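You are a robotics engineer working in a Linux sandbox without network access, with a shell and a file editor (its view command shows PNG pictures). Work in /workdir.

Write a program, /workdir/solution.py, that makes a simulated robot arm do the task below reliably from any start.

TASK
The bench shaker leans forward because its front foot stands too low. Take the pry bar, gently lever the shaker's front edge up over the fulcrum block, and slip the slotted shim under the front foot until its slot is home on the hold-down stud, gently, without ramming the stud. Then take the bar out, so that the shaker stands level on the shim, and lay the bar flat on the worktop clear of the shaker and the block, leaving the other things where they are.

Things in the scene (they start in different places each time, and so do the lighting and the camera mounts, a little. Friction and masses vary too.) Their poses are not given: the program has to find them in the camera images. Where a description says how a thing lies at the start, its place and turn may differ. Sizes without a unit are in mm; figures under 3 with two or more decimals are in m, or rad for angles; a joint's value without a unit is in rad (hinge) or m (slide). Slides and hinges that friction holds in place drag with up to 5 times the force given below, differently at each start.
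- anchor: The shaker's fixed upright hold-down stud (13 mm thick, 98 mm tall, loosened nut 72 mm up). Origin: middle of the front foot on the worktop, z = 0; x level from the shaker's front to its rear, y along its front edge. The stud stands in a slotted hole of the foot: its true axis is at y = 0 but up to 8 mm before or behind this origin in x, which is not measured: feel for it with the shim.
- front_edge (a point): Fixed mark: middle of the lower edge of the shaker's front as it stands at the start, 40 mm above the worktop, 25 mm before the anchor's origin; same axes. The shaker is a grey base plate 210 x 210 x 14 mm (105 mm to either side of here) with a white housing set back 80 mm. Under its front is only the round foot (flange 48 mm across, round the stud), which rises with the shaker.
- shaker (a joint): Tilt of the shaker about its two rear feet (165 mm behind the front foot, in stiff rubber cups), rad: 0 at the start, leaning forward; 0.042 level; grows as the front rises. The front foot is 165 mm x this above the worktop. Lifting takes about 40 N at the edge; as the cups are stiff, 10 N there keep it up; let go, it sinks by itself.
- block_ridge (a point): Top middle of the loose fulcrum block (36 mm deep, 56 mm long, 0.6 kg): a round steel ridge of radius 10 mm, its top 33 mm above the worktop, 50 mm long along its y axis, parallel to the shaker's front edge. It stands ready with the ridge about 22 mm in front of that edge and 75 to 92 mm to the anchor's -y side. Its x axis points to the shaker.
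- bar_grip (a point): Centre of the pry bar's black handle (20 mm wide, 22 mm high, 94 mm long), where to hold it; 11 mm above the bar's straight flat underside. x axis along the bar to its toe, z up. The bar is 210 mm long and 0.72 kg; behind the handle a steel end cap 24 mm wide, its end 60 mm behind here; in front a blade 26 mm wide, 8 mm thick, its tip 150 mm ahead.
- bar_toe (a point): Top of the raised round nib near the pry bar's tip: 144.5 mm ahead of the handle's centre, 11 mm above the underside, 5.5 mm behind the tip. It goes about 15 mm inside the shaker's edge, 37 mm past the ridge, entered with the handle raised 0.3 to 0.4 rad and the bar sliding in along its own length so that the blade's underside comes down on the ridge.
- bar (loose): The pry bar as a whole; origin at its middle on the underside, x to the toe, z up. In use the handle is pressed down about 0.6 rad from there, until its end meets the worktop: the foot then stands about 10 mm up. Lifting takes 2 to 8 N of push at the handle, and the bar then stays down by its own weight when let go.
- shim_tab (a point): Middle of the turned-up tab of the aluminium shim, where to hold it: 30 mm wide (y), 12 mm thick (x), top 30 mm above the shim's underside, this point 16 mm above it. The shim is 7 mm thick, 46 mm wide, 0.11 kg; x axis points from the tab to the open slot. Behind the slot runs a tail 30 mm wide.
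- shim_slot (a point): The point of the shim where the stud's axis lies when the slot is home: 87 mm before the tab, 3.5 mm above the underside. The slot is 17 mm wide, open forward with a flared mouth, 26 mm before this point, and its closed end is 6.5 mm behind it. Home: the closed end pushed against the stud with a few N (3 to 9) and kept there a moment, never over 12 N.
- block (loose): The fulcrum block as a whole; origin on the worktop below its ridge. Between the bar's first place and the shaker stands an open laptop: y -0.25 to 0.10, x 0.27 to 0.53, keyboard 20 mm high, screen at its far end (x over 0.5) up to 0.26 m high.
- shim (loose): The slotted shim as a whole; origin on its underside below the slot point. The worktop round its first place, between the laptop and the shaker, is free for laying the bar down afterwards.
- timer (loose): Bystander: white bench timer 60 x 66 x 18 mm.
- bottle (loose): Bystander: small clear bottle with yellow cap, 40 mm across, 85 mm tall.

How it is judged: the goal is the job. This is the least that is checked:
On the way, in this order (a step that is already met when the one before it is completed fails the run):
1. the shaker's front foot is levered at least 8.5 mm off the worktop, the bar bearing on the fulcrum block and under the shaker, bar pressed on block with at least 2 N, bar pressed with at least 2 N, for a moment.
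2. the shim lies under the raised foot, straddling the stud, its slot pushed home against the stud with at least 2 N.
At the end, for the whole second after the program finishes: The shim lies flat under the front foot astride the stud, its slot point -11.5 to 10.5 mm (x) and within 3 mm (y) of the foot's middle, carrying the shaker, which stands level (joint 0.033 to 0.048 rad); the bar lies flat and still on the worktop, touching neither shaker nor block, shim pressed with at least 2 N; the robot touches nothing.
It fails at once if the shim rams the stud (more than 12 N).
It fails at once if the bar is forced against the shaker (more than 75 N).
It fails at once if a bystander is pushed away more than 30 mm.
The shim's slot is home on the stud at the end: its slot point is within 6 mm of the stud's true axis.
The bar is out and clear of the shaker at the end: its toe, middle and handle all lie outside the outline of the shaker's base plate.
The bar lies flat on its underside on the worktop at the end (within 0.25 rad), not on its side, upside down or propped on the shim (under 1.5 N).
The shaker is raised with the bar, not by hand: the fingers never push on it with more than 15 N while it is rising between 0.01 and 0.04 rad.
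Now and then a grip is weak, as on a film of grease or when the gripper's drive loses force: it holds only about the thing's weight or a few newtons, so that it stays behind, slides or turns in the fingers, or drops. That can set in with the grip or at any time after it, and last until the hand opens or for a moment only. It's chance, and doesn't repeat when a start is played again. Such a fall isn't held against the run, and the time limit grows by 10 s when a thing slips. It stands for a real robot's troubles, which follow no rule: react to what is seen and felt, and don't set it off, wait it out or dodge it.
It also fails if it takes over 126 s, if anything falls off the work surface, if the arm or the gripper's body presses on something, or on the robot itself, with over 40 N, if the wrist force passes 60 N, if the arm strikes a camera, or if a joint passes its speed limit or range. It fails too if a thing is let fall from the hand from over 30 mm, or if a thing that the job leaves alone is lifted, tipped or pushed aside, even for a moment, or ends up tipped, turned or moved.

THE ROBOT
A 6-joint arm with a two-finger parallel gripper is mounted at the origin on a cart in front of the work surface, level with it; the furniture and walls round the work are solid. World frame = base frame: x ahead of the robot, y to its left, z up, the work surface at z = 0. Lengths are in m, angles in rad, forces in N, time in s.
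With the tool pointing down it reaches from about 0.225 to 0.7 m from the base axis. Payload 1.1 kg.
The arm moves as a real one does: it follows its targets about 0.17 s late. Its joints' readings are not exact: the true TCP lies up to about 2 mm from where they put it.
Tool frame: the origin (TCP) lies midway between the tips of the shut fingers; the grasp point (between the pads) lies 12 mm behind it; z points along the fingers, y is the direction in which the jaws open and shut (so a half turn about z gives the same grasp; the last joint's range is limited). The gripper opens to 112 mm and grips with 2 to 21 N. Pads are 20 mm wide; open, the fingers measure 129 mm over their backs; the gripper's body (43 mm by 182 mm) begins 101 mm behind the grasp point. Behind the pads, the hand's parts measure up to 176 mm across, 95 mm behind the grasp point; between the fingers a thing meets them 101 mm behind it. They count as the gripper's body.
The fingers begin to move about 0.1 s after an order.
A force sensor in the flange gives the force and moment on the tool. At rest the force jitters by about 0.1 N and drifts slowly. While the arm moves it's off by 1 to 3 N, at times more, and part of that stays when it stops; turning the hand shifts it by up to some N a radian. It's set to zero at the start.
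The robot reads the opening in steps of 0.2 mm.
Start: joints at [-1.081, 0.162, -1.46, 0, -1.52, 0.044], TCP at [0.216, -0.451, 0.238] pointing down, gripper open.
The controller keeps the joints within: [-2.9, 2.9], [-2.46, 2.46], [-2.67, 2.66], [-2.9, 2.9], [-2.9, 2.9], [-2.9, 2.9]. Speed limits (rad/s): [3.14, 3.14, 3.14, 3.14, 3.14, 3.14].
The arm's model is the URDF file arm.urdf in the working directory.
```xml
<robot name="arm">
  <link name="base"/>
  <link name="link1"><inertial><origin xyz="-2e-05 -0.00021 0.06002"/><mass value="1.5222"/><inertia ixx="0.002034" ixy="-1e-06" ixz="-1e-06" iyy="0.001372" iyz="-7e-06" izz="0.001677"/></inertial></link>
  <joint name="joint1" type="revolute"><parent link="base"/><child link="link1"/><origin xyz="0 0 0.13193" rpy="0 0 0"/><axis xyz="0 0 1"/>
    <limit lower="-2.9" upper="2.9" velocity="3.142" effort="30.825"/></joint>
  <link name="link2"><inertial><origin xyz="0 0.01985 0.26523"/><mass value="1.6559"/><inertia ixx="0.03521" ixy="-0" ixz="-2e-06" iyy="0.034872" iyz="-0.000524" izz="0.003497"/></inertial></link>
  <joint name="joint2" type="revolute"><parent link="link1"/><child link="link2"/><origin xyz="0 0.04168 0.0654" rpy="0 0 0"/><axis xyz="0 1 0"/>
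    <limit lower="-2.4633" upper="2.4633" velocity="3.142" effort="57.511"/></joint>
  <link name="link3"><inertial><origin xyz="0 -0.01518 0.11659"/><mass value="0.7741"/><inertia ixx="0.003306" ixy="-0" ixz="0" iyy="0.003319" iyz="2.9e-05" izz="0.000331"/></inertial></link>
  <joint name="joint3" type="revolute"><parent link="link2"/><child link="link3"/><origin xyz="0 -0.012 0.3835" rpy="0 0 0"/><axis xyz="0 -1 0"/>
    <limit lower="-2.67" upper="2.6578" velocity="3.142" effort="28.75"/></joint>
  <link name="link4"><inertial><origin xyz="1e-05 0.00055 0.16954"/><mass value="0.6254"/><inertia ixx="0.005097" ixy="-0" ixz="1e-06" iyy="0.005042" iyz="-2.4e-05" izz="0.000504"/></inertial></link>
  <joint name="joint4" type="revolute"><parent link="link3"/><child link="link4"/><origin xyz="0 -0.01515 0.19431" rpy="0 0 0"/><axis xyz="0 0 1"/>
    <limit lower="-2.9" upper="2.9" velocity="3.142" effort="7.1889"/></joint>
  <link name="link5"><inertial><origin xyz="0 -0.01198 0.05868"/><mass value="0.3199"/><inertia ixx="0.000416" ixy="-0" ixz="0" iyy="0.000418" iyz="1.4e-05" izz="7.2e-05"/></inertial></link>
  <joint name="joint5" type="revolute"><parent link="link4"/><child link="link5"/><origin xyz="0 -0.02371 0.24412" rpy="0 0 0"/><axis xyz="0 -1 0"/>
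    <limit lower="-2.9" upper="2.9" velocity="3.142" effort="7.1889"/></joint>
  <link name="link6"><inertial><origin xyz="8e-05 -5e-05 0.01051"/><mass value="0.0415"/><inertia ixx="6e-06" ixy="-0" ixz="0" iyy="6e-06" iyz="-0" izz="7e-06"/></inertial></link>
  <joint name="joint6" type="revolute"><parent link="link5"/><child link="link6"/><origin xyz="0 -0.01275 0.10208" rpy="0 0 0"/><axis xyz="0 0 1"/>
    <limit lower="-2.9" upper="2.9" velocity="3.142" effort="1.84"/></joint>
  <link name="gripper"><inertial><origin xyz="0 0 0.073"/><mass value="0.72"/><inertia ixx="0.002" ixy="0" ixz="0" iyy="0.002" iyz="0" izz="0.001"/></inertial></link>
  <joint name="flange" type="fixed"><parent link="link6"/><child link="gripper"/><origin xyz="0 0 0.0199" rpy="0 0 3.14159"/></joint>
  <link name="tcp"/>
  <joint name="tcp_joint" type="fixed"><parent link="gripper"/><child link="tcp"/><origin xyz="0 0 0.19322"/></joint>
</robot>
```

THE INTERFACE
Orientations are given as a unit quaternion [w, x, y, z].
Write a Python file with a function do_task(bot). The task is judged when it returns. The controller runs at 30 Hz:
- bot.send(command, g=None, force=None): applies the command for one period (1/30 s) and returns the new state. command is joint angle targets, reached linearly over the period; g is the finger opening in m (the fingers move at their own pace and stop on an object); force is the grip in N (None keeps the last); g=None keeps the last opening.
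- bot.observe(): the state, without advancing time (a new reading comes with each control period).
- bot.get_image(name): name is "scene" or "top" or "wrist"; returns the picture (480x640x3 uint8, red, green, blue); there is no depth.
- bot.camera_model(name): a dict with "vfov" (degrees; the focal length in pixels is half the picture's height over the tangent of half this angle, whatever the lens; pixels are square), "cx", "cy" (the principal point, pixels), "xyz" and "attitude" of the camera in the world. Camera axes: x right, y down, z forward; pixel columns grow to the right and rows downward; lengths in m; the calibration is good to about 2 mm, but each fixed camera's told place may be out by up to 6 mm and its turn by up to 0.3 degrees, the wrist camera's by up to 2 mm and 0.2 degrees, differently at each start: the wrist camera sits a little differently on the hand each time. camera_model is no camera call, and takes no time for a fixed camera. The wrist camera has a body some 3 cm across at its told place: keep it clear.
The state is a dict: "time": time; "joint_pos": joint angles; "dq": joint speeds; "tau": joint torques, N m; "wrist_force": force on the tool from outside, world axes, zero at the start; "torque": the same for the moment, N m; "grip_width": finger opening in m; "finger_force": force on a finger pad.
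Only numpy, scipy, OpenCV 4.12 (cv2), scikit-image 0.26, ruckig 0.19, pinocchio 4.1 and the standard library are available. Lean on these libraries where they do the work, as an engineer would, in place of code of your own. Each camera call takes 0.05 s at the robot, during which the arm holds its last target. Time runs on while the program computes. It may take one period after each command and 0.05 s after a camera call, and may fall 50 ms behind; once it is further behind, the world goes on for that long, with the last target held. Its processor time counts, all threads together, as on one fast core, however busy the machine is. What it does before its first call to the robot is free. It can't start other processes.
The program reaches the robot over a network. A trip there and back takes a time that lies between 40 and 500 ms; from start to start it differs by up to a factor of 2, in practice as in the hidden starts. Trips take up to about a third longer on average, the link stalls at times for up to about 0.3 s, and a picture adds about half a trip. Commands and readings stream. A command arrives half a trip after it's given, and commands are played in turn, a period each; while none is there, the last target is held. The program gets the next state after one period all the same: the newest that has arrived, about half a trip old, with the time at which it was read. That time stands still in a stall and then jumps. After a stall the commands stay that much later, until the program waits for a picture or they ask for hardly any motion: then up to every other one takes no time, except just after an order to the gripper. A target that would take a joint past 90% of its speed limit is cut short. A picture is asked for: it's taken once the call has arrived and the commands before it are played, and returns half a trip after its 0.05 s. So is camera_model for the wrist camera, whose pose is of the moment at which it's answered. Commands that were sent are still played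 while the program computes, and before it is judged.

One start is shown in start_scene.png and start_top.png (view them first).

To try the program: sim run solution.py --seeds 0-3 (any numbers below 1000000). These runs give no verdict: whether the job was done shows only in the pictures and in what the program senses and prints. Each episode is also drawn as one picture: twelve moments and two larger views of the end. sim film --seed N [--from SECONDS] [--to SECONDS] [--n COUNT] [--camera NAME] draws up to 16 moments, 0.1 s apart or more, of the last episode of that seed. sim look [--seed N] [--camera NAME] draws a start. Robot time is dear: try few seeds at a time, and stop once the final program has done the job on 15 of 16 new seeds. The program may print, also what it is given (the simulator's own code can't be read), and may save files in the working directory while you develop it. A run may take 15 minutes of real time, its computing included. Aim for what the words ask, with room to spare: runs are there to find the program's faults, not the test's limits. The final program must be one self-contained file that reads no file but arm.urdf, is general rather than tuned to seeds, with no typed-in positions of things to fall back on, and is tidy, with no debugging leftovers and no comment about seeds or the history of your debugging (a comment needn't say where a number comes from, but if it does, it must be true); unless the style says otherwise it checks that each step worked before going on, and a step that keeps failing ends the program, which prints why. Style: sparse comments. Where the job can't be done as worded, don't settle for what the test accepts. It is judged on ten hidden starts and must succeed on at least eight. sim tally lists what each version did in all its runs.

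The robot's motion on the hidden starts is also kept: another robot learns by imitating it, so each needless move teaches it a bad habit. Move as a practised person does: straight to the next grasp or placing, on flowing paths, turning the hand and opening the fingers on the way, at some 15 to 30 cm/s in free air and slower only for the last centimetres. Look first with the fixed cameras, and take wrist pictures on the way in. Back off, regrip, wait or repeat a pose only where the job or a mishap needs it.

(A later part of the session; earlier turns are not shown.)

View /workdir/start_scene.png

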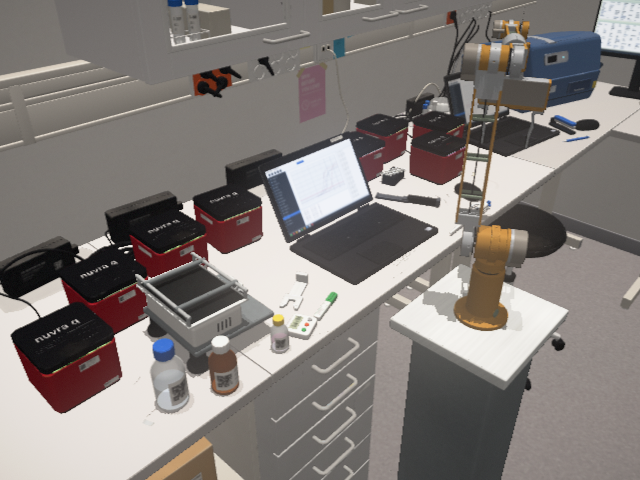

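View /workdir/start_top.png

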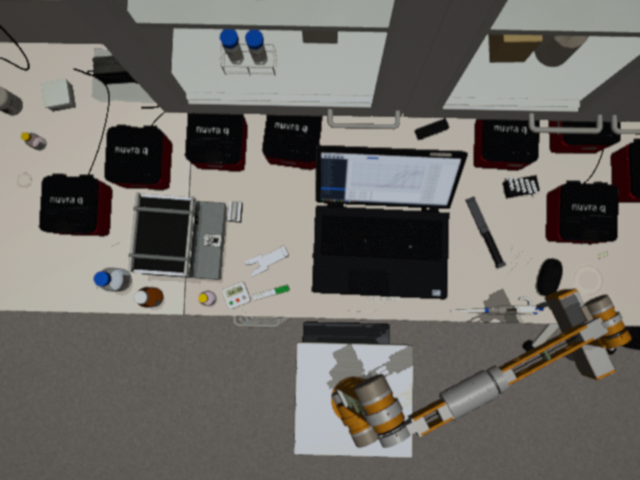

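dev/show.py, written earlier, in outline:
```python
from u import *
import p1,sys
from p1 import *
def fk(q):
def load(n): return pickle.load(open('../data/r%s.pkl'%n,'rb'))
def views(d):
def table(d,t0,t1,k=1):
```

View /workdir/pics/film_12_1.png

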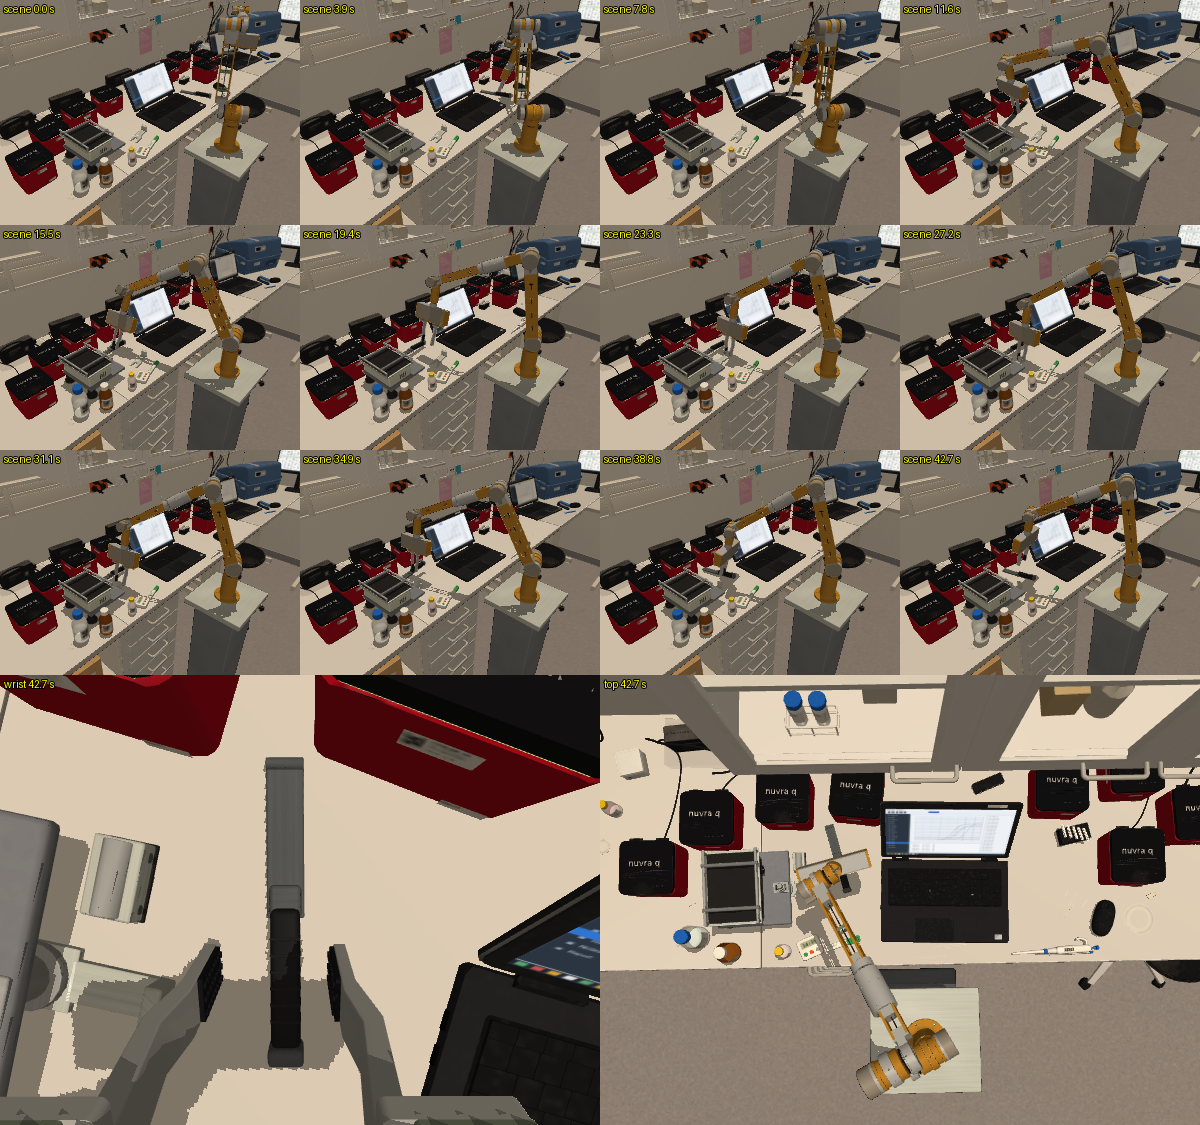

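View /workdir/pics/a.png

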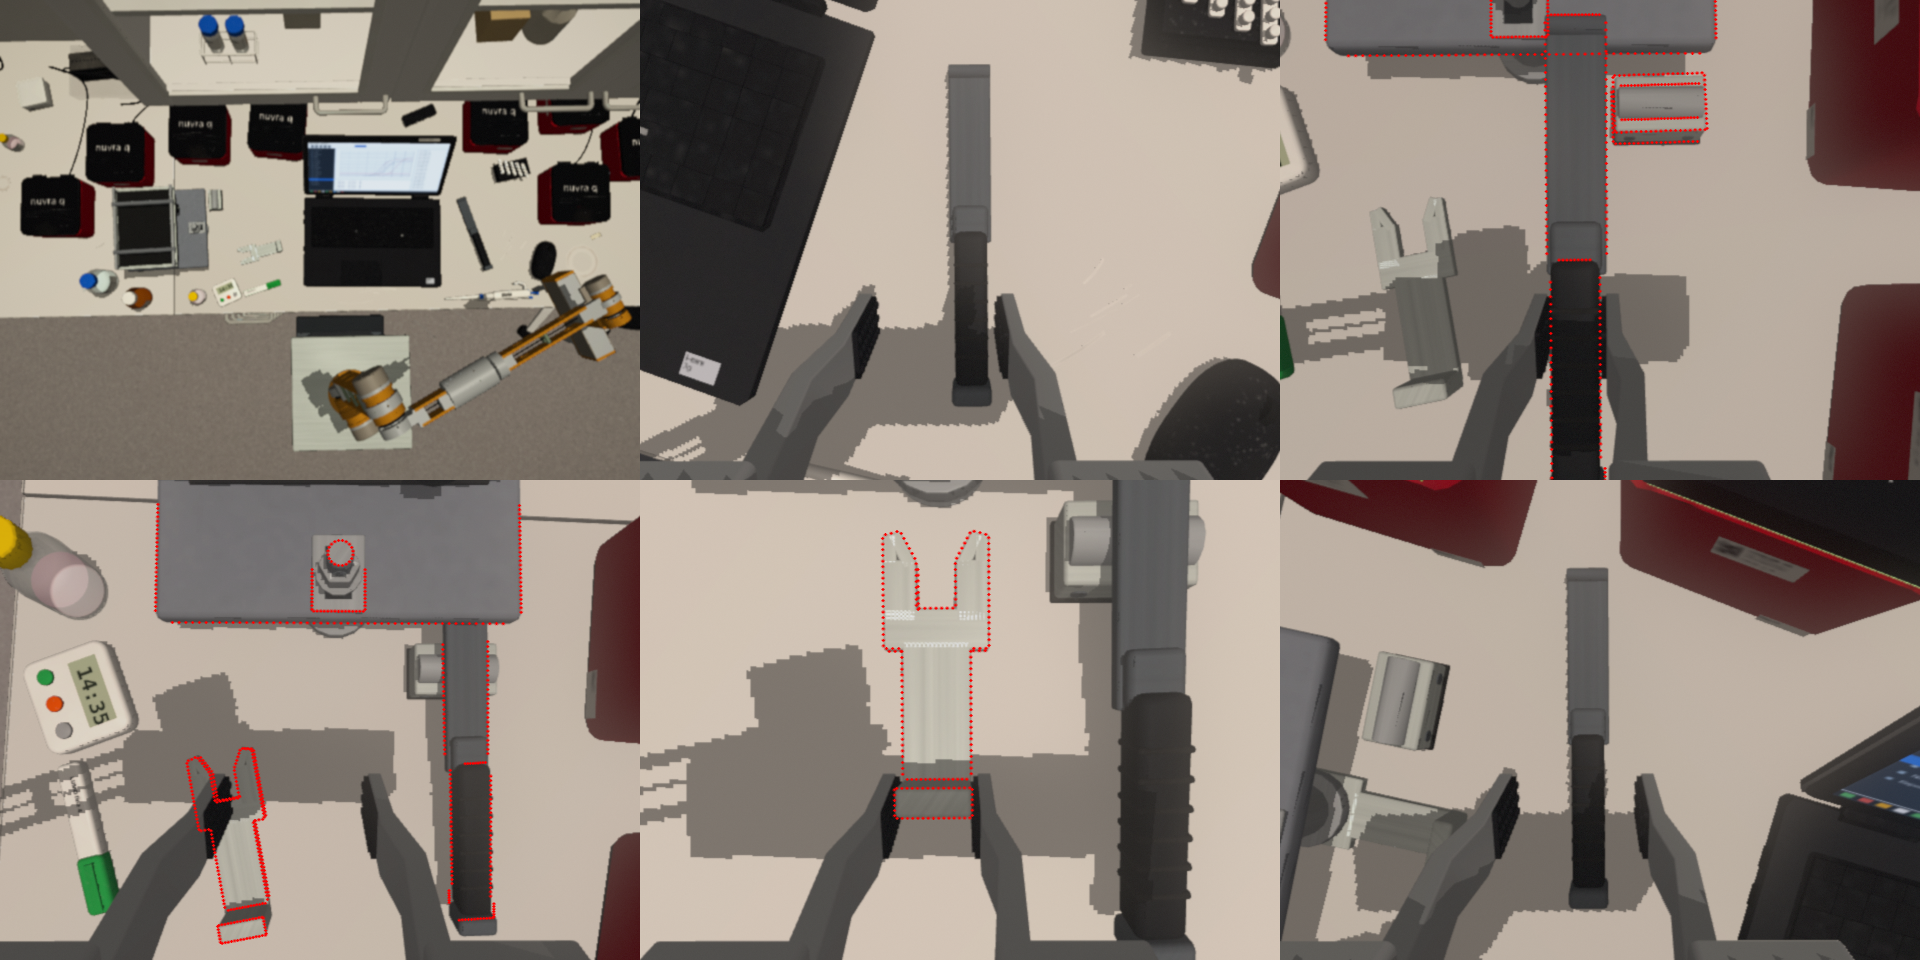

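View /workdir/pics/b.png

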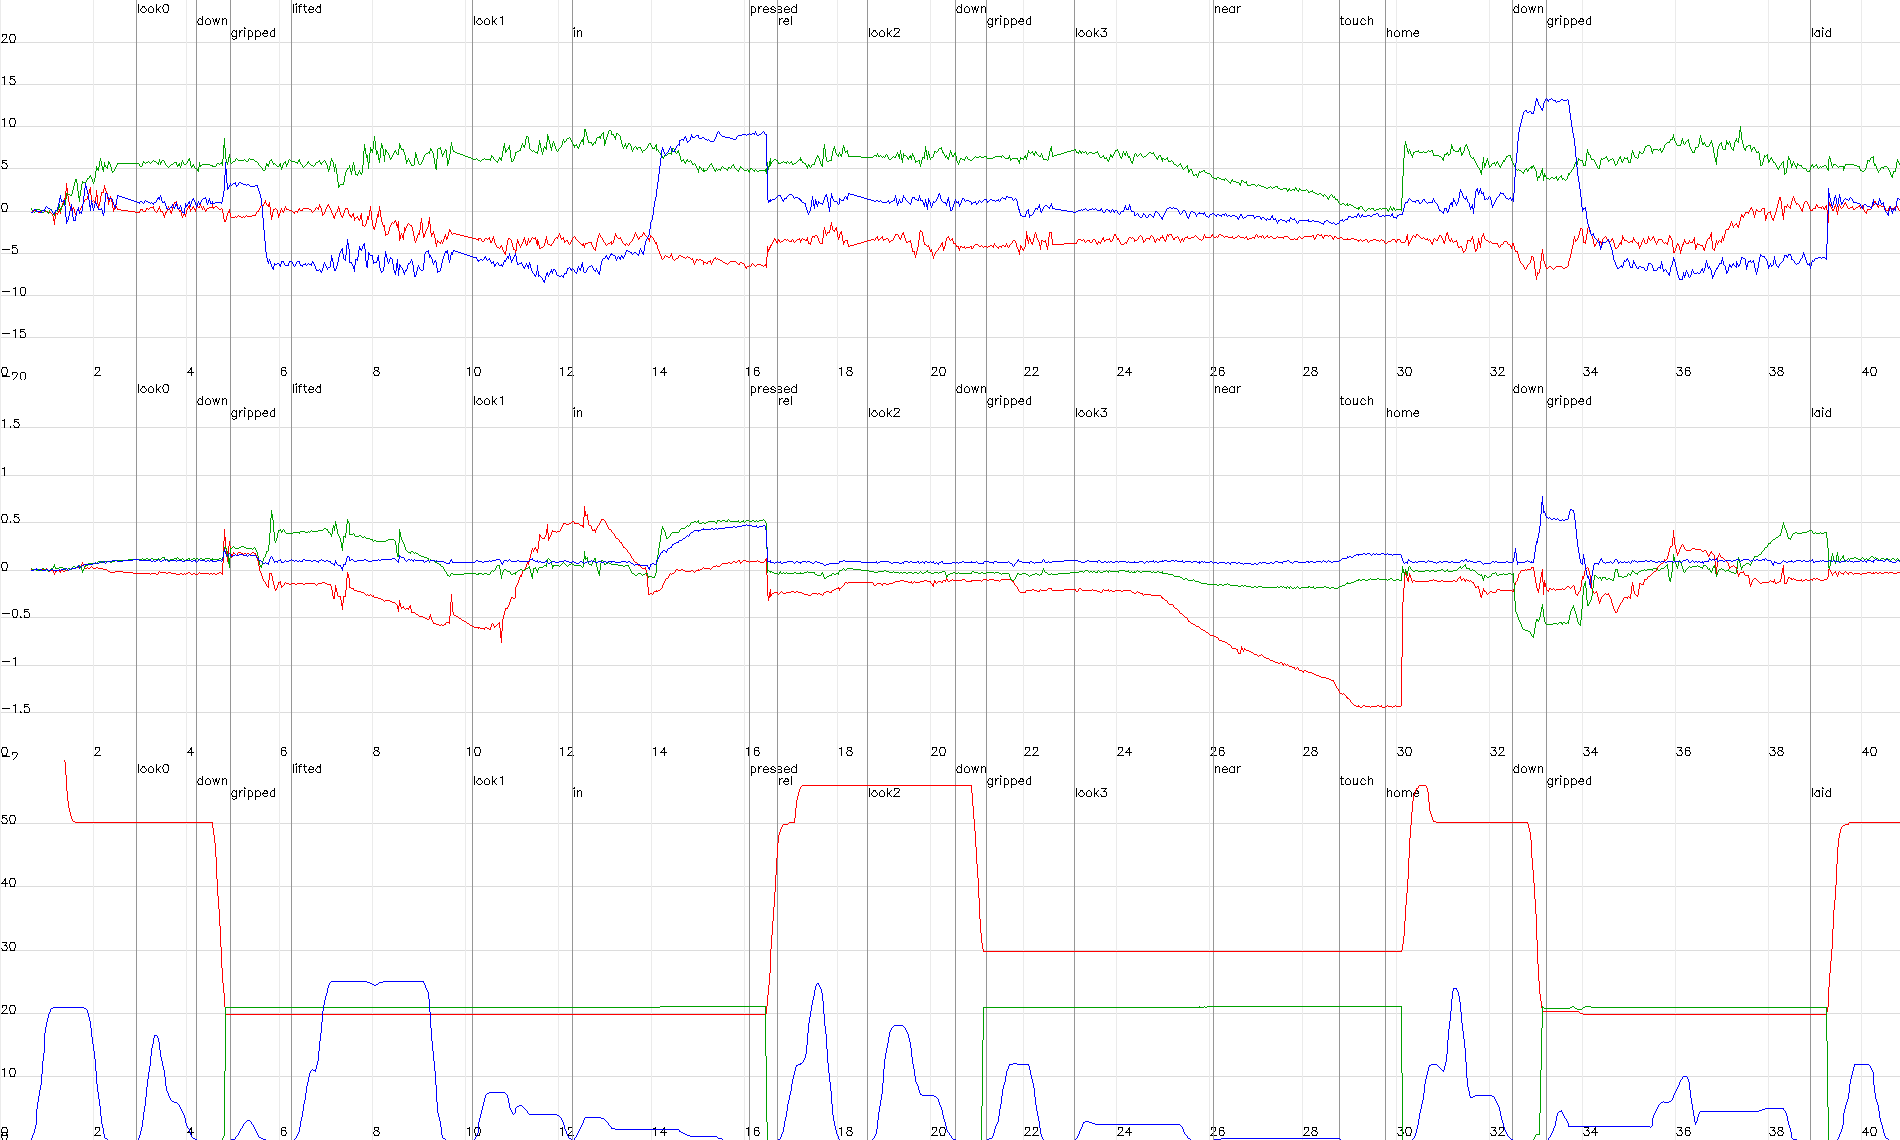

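```bash
cd /workdir/dev; python3 -c "
from show import *
np.set_printoptions(precision=2,suppress=True,linewidth=200,floatmode='fixed')
d=load(1363)
for a,b,k in((4.6,6.6,3),(13.6,17,4),(24.5,30.6,8),(32.3,33.7,4)):
  for q,s in [x for x in d['log'] if a<=x[1]['time']<=b][::k]:
    g=pin.computeGeneralizedGravity(M,D,s['joint_pos'])
    print('%.2f'%s['time'],(q-s['joint_pos'])*1e3,s['tau']-g,s['wrist_force'])
  print()
e=E()
for k in range(3):
  w=e[k]['w']
save('../pics/a.png',np.hstack([cv2.resize(e[0]['w'][i][0][:,400:],None,fx=2.5,fy=2.5,interpolation=2) for i in (1,2)]+[cv2.resize(views(d)[5].raw[:,400:],None,fx=2.5,fy=2.5,interpolation=2)]))
T,S=G()[1]['top_m'],G()[1]['scene_m']
f=lambda a,b:print(tri([(T,np.array(a)/2),(S,(np.array(b)-[0,960])/2)])[0]*1e3)
f((505,312),(420,1384));f((610,316),(499,1354));f((350,322),(300,1450));f((455,320),(383,1415))
for z in(.11,.12,.13): print([onz(T,np.array(p)/2,z)*1e3 for p in((505,312),(610,316),(350,322),(455,320))])
"
```

View /workdir/pics/a.png

```text
4.62 [-0.13  0.51 -0.36  0.14  0.58 -0.22] [ 0.51  2.14 -1.16  0.12  0.11 -0.05] [0.50 5.24 1.04]
4.77 [-0.15  0.21 -0.20  0.02  0.05 -0.02] [ 0.47  2.18 -1.18  0.19  0.14 -0.04] [0.26 5.78 0.94]
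4.85 [-1.48  0.42  0.43  0.85  2.24 -4.99] [ 0.44  2.27 -0.95  0.04  0.53 -0.02] [-1.20  6.50  5.80]
4.95 [-0.94  0.28  0.36 -0.55  1.81 -2.85] [ 0.12  2.35 -0.98 -0.04  0.43 -0.05] [-0.61  5.92  3.24]
5.06 [-1.06  0.11  0.44 -0.26  1.50 -3.13] [-0.10  2.47 -0.94 -0.02  0.44 -0.02] [-0.62  6.01  3.33]
5.15 [-0.76 -1.36  0.78 -1.01 -0.12 -1.81] [-0.34  2.57 -0.98 -0.01  0.45 -0.04] [-0.67  6.04  3.34]
5.26 [-0.40 -5.05  1.67 -2.09 -4.35  0.61] [-0.49  2.68 -0.97 -0.03  0.48 -0.08] [-0.73  6.14  3.20]
5.36 [  0.13 -10.14   2.92  -3.51 -10.22   3.89] [-0.58  2.58 -0.95 -0.03  0.42 -0.06] [-0.64  6.22  3.03]
5.46 [  0.54 -14.17   4.00  -4.68 -14.90   6.52] [-0.56  1.72 -0.80 -0.12  0.29 -0.06] [-0.56  6.05  2.91]
5.55 [  0.65 -15.98   4.40  -4.98 -16.89   7.51] [-0.57 -0.43 -0.52 -0.22  0.02 -0.05] [-0.08  5.64  2.55]
5.67 [ -0.00 -15.88   4.91  -3.74 -18.01   6.41] [-0.56 -3.74  0.17 -0.18 -0.26  0.04] [ 0.69  4.84 -1.60]
5.77 [  0.10 -14.20   5.84   2.20 -11.43   1.45] [-0.48 -6.32  1.22 -0.14 -0.24  0.04] [ 0.56  5.24 -6.19]
5.87 [ 2.35 -9.99  6.54  2.84 -1.36 -0.18] [-0.27 -6.98  2.42  0.15  0.05  0.02] [ 0.18  5.53 -6.97]
5.96 [ 3.74 -5.57  6.09  2.72 -1.06  0.48] [ 0.18 -5.64  3.32  0.36 -0.13  0.04] [ 0.05  5.33 -6.20]
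6.06 [ 5.02 -2.99  6.20  2.03  0.28  1.31] [ 0.90 -6.08  4.20  0.40 -0.01  0.03] [ 0.35  4.92 -6.01]
6.17 [ 3.80 -1.42  4.70  1.12  0.42  0.62] [ 0.54 -6.13  4.24  0.34 -0.01  0.04] [ 0.17  5.27 -6.39]
6.22 [ 2.90 -0.87  3.56  0.88  0.39  0.46] [ 0.51 -6.04  4.17  0.34 -0.03  0.05] [ 0.08  6.06 -6.02]
6.36 [ 1.10 -0.35  1.69  0.44  0.18  0.33] [ 0.52 -6.04  4.15  0.34  0.07  0.03] [-0.02  5.77 -6.46]
6.47 [ 0.10 -2.49  2.11 -0.42 -3.09  1.42] [ 0.53 -6.11  4.21  0.31  0.09  0.06] [ 0.02  5.69 -6.45]
6.56 [ -0.43  -9.92   5.72  -2.80 -14.03   5.32] [ 0.54 -6.15  4.24  0.32  0.11  0.03] [ 0.34  5.40 -6.23]

13.62 [-46.35 -10.99 -38.23  99.62  44.72 -95.35] [-0.56 -5.77  0.65 -0.01  0.03 -0.07] [-2.92  7.57 -4.90]
13.76 [-45.80  -7.68 -34.90  99.85  40.76 -95.85] [-0.55 -5.66  0.62 -0.00  0.06 -0.05] [-3.02  7.52 -4.47]
13.91 [-44.18  -4.21 -31.71  97.45  36.18 -94.14] [-0.55 -4.81  0.06  0.11  0.06 -0.08] [-3.07  7.57 -3.29]
14.03 [-46.71  -0.68 -33.03 103.40  37.01 -99.21] [-0.86 -3.22 -0.83  0.25  0.05 -0.04] [-3.16  7.46 -0.84]
14.13 [ -49.52    3.15  -34.65  110.22   37.82 -106.88] [-0.93 -1.19 -1.64  0.21  0.36 -0.06] [-4.29  7.30  2.94]
14.30 [-45.98   7.65 -31.34 103.08  31.01 -95.79] [-1.04  0.76 -2.50  0.06  0.72 -0.01] [-5.20  6.70  6.61]
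14.43 [-46.89  10.30 -31.01 106.07  27.89 -97.68] [-1.16  1.39 -2.82  0.01  0.71 -0.01] [-5.03  6.66  7.24]
14.57 [-44.91  13.36 -28.97 102.58  23.60 -94.10] [-1.14  2.28 -2.95 -0.00  0.78  0.05] [-5.54  7.18  7.88]
14.68 [-43.65  16.05 -27.43 100.80  21.01 -92.53] [-1.01  3.56 -2.89 -0.03  0.89  0.07] [-5.44  6.15  8.35]
14.83 [-33.39  17.71 -21.29  77.52  15.84 -69.45] [-1.04  5.90 -2.74 -0.04  0.98  0.07] [-5.63  5.93  8.49]
14.97 [-24.50  17.77 -16.52  57.21  12.19 -48.76] [-0.96  5.75 -2.70 -0.07  1.03  0.03] [-5.78  5.32  8.94]
15.11 [-19.14  17.06 -13.62  45.28   9.96 -36.64] [-0.93  5.64 -2.69 -0.04  1.03  0.07] [-5.95  4.63  8.74]
15.22 [-18.12  17.26 -12.90  43.45   9.20 -34.53] [-0.97  5.69 -2.68 -0.08  1.05  0.12] [-5.91  5.22  8.43]
15.38 [-16.86  17.31 -12.21  41.04   8.48 -31.64] [-1.01  5.81 -2.68 -0.10  1.07  0.07] [-5.47  4.68  8.65]
15.47 [-15.91  17.26 -11.69  39.10   8.03 -29.40] [-0.99  5.81 -2.70 -0.10  1.13  0.04] [-5.83  4.76  9.05]
15.64 [ -9.70  15.23  -9.13  24.42   7.14 -14.15] [-0.91  5.85 -2.69 -0.15  1.14  0.02] [-6.34  4.83  8.69]
15.77 [-5.02 13.55 -7.23 13.25  6.62 -2.64] [-0.89  5.80 -2.67 -0.16  1.12  0.06] [-5.92  5.46  8.53]
15.88 [-1.97 12.43 -6.03  6.04  6.33  4.74] [-0.88  5.79 -2.65 -0.16  1.14  0.02] [-6.38  4.96  9.01]
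16.03 [-0.47 11.90 -5.45  2.46  6.26  8.46] [-0.95  5.88 -2.72 -0.14  1.14  0.07] [-6.78  4.85  8.96]
16.17 [-0.26 11.84 -5.37  1.95  6.24  9.07] [-0.90  5.86 -2.67 -0.14  1.16  0.02] [-6.23  4.96  9.25]
16.28 [-0.24 11.83 -5.35  1.86  6.24  9.18] [-0.93  5.88 -2.70 -0.13  1.17  0.04] [-6.35  4.73  8.95]
16.44 [-0.25 11.81 -5.37  1.86  6.25  9.19] [-0.97  5.90 -2.70 -0.15  1.15  0.05] [-6.33  4.92  9.05]
16.55 [ 1.01  7.86 -2.00  3.40 -5.42  5.45] [-0.54  1.81 -1.20  0.07  0.04  0.03] [-4.12  6.25  1.34]
16.70 [ 5.43  3.17  0.05  2.20 -5.55  2.86] [-0.54  2.18 -1.16  0.18  0.06  0.04] [-3.80  5.94  1.71]
16.83 [ 5.33 -0.13  0.67  0.64 -6.95  2.59] [-0.48  2.26 -1.15  0.16 -0.01  0.03] [-3.53  5.87  1.17]
16.97 [  4.82  -9.25   4.33  -3.48 -17.16   9.10] [-0.43  2.33 -1.18  0.17  0.02  0.01] [-3.55  5.58  1.94]

24.52 [18.38  7.93 10.86 -2.00  1.75 19.83] [ 0.57  1.61  1.68 -0.08  0.20  0.02] [-2.85  6.82 -0.75]
24.78 [18.53  8.30 11.38 -2.08  1.61 22.27] [ 0.63  1.53  1.73 -0.09  0.16  0.04] [-3.18  6.97 -0.76]
25.05 [18.57  8.62 11.91 -1.95  1.52 22.23] [ 0.76  1.54  1.78 -0.03  0.23  0.03] [-3.54  6.08 -0.14]
25.31 [19.73  9.32 12.95 -1.88  1.40 21.56] [1.13 1.59 1.92 0.14 0.25 0.08] [-3.05  5.26  0.17]
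25.58 [13.59  6.36  9.07 -1.03  0.91 14.15] [1.53 1.56 2.07 0.27 0.24 0.07] [-3.22  4.94 -0.18]
25.82 [3.89 1.52 2.58 0.06 0.27 3.59] [1.65 1.46 2.21 0.33 0.28 0.06] [-3.54  4.71 -0.26]
26.11 [ 0.64 -0.05  0.44  0.43  0.10  0.15] [1.93 1.43 2.30 0.45 0.27 0.06] [-3.12  3.87 -0.41]
26.38 [1.30 0.31 0.87 0.44 0.22 0.83] [2.12 1.32 2.44 0.57 0.32 0.07] [-3.00  3.60 -0.64]
26.65 [1.86 0.70 1.39 0.50 0.21 1.45] [2.46 1.29 2.63 0.73 0.39 0.04] [-3.07  2.98 -0.36]
26.80 [2.01 0.81 1.52 0.31 0.13 1.88] [2.32 1.23 2.60 0.86 0.34 0.03] [-3.31  3.03 -0.49]
27.18 [1.77 0.71 1.36 0.27 0.17 1.73] [2.45 1.10 2.75 1.01 0.36 0.05] [-3.24  2.82 -0.93]
27.45 [1.65 0.64 1.30 0.21 0.19 1.66] [2.50 1.07 2.84 1.07 0.45 0.08] [-2.98  2.96 -1.48]
27.72 [1.62 0.66 1.31 0.16 0.19 1.62] [2.64 0.99 2.95 1.19 0.43 0.04] [-3.22  2.65 -1.21]
27.98 [1.68 0.69 1.33 0.10 0.19 1.69] [2.74 0.95 3.02 1.24 0.49 0.06] [-3.29  2.49 -1.14]
28.23 [1.74 0.71 1.36 0.04 0.19 1.75] [2.79 0.88 3.18 1.30 0.47 0.06] [-2.92  2.25 -1.13]
28.51 [ 1.67  0.70  1.33 -0.02  0.18  1.64] [2.91 0.80 3.28 1.31 0.49 0.10] [-2.84  1.79 -1.12]
28.77 [1.91 0.72 1.41 0.07 0.36 1.74] [3.22 0.82 3.44 1.34 0.57 0.07] [-3.27  0.89 -1.38]
29.01 [1.80 0.52 1.14 0.22 0.58 1.33] [3.52 0.99 3.52 1.32 0.60 0.10] [-3.36  0.74 -0.67]
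29.30 [1.76 0.39 0.98 0.32 0.77 1.09] [3.63 1.08 3.63 1.31 0.59 0.14] [-3.52  0.19 -0.66]
29.57 [1.76 0.36 0.96 0.33 0.76 1.08] [3.57 1.07 3.62 1.30 0.57 0.15] [-3.47  0.22 -0.27]
29.84 [1.76 0.38 0.97 0.32 0.75 1.08] [3.61 1.09 3.60 1.24 0.59 0.08] [-3.63 -0.02 -0.56]
30.11 [1.78 0.37 0.97 0.32 0.79 1.08] [3.60 1.07 3.62 1.24 0.57 0.15] [-3.68  0.09 -0.36]
30.38 [-8.92  0.37 -5.83 -5.25 -1.82 -5.33] [ 0.54  1.46  1.12 -0.18 -0.20 -0.02] [-2.90  6.98  1.19]

32.31 [  1.36  32.56 -20.48  13.45  40.63 -25.18] [ 0.55  2.36 -1.28  0.17  0.13 -0.04] [-3.81  6.00  2.03]
32.45 [  0.93  20.93 -12.38   8.67  26.47 -16.41] [ 0.57  2.28 -1.14  0.16  0.15 -0.04] [-4.12  6.57  1.60]
32.57 [ 0.44 11.53 -6.66  4.99 13.90 -3.37] [ 0.55  3.15 -1.46  0.28  0.01  0.23] [-4.75  5.04  5.05]
32.69 [ 0.15  9.01 -7.78  1.45  4.22  1.72] [ 0.56  7.63 -3.52  0.07 -0.12  0.19] [-6.26  4.69 10.56]
32.83 [ 0.09  8.22 -7.93  0.09 -0.04  4.95] [ 0.52  8.38 -3.77  0.03 -0.02  0.20] [-6.49  4.69 11.73]
32.95 [ 0.03  7.84 -8.06 -0.29 -2.14  6.26] [ 0.56  8.11 -3.82  0.07 -0.28  0.24] [-5.48  5.42 11.57]
33.09 [-0.21  7.95 -8.03  0.12  1.70 10.18] [ 0.60  8.19 -3.85  0.05 -0.12  0.40] [-7.24  4.02 12.51]
33.24 [-0.35  7.76 -8.05  0.50  1.52 14.50] [ 0.59  7.98 -3.86  0.13 -0.05  0.63] [-6.85  3.81 13.36]
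33.38 [ 0.07  5.35 -9.01 -0.70  1.70 18.21] [ 0.60  7.99 -3.85  0.13 -0.08  0.64] [-6.91  3.83 13.09]
33.52 [  2.26  -6.73 -13.53  -7.24   1.82  38.27] [ 0.58  7.97 -3.88  0.12 -0.04  0.61] [-6.55  3.96 13.03]
33.63 [  9.76 -19.54 -15.22 -26.13   0.74  69.91] [ 0.60  7.46 -3.93  0.09 -0.07  0.65] [-6.65  3.62 13.15]

[637.60 255.40 126.60]
[632.30 121.00 118.10]
[625.60 452.00 127.20]
[631.60 322.20 112.70]
[array([643.61, 259.32, 110.00]), array([633.98, 120.96, 110.00]), array([636.45, 464.08, 110.00]), array([634.88, 325.46, 110.00])]
[array([641.12, 258.10, 120.00]), array([631.55, 120.66, 120.00]), array([634.00, 461.53, 120.00]), array([632.45, 323.81, 120.00])]
[array([638.62, 256.89, 130.00]), array([629.12, 120.35, 130.00]), array([631.56, 458.97, 130.00]), array([630.01, 322.17, 130.00])]
```

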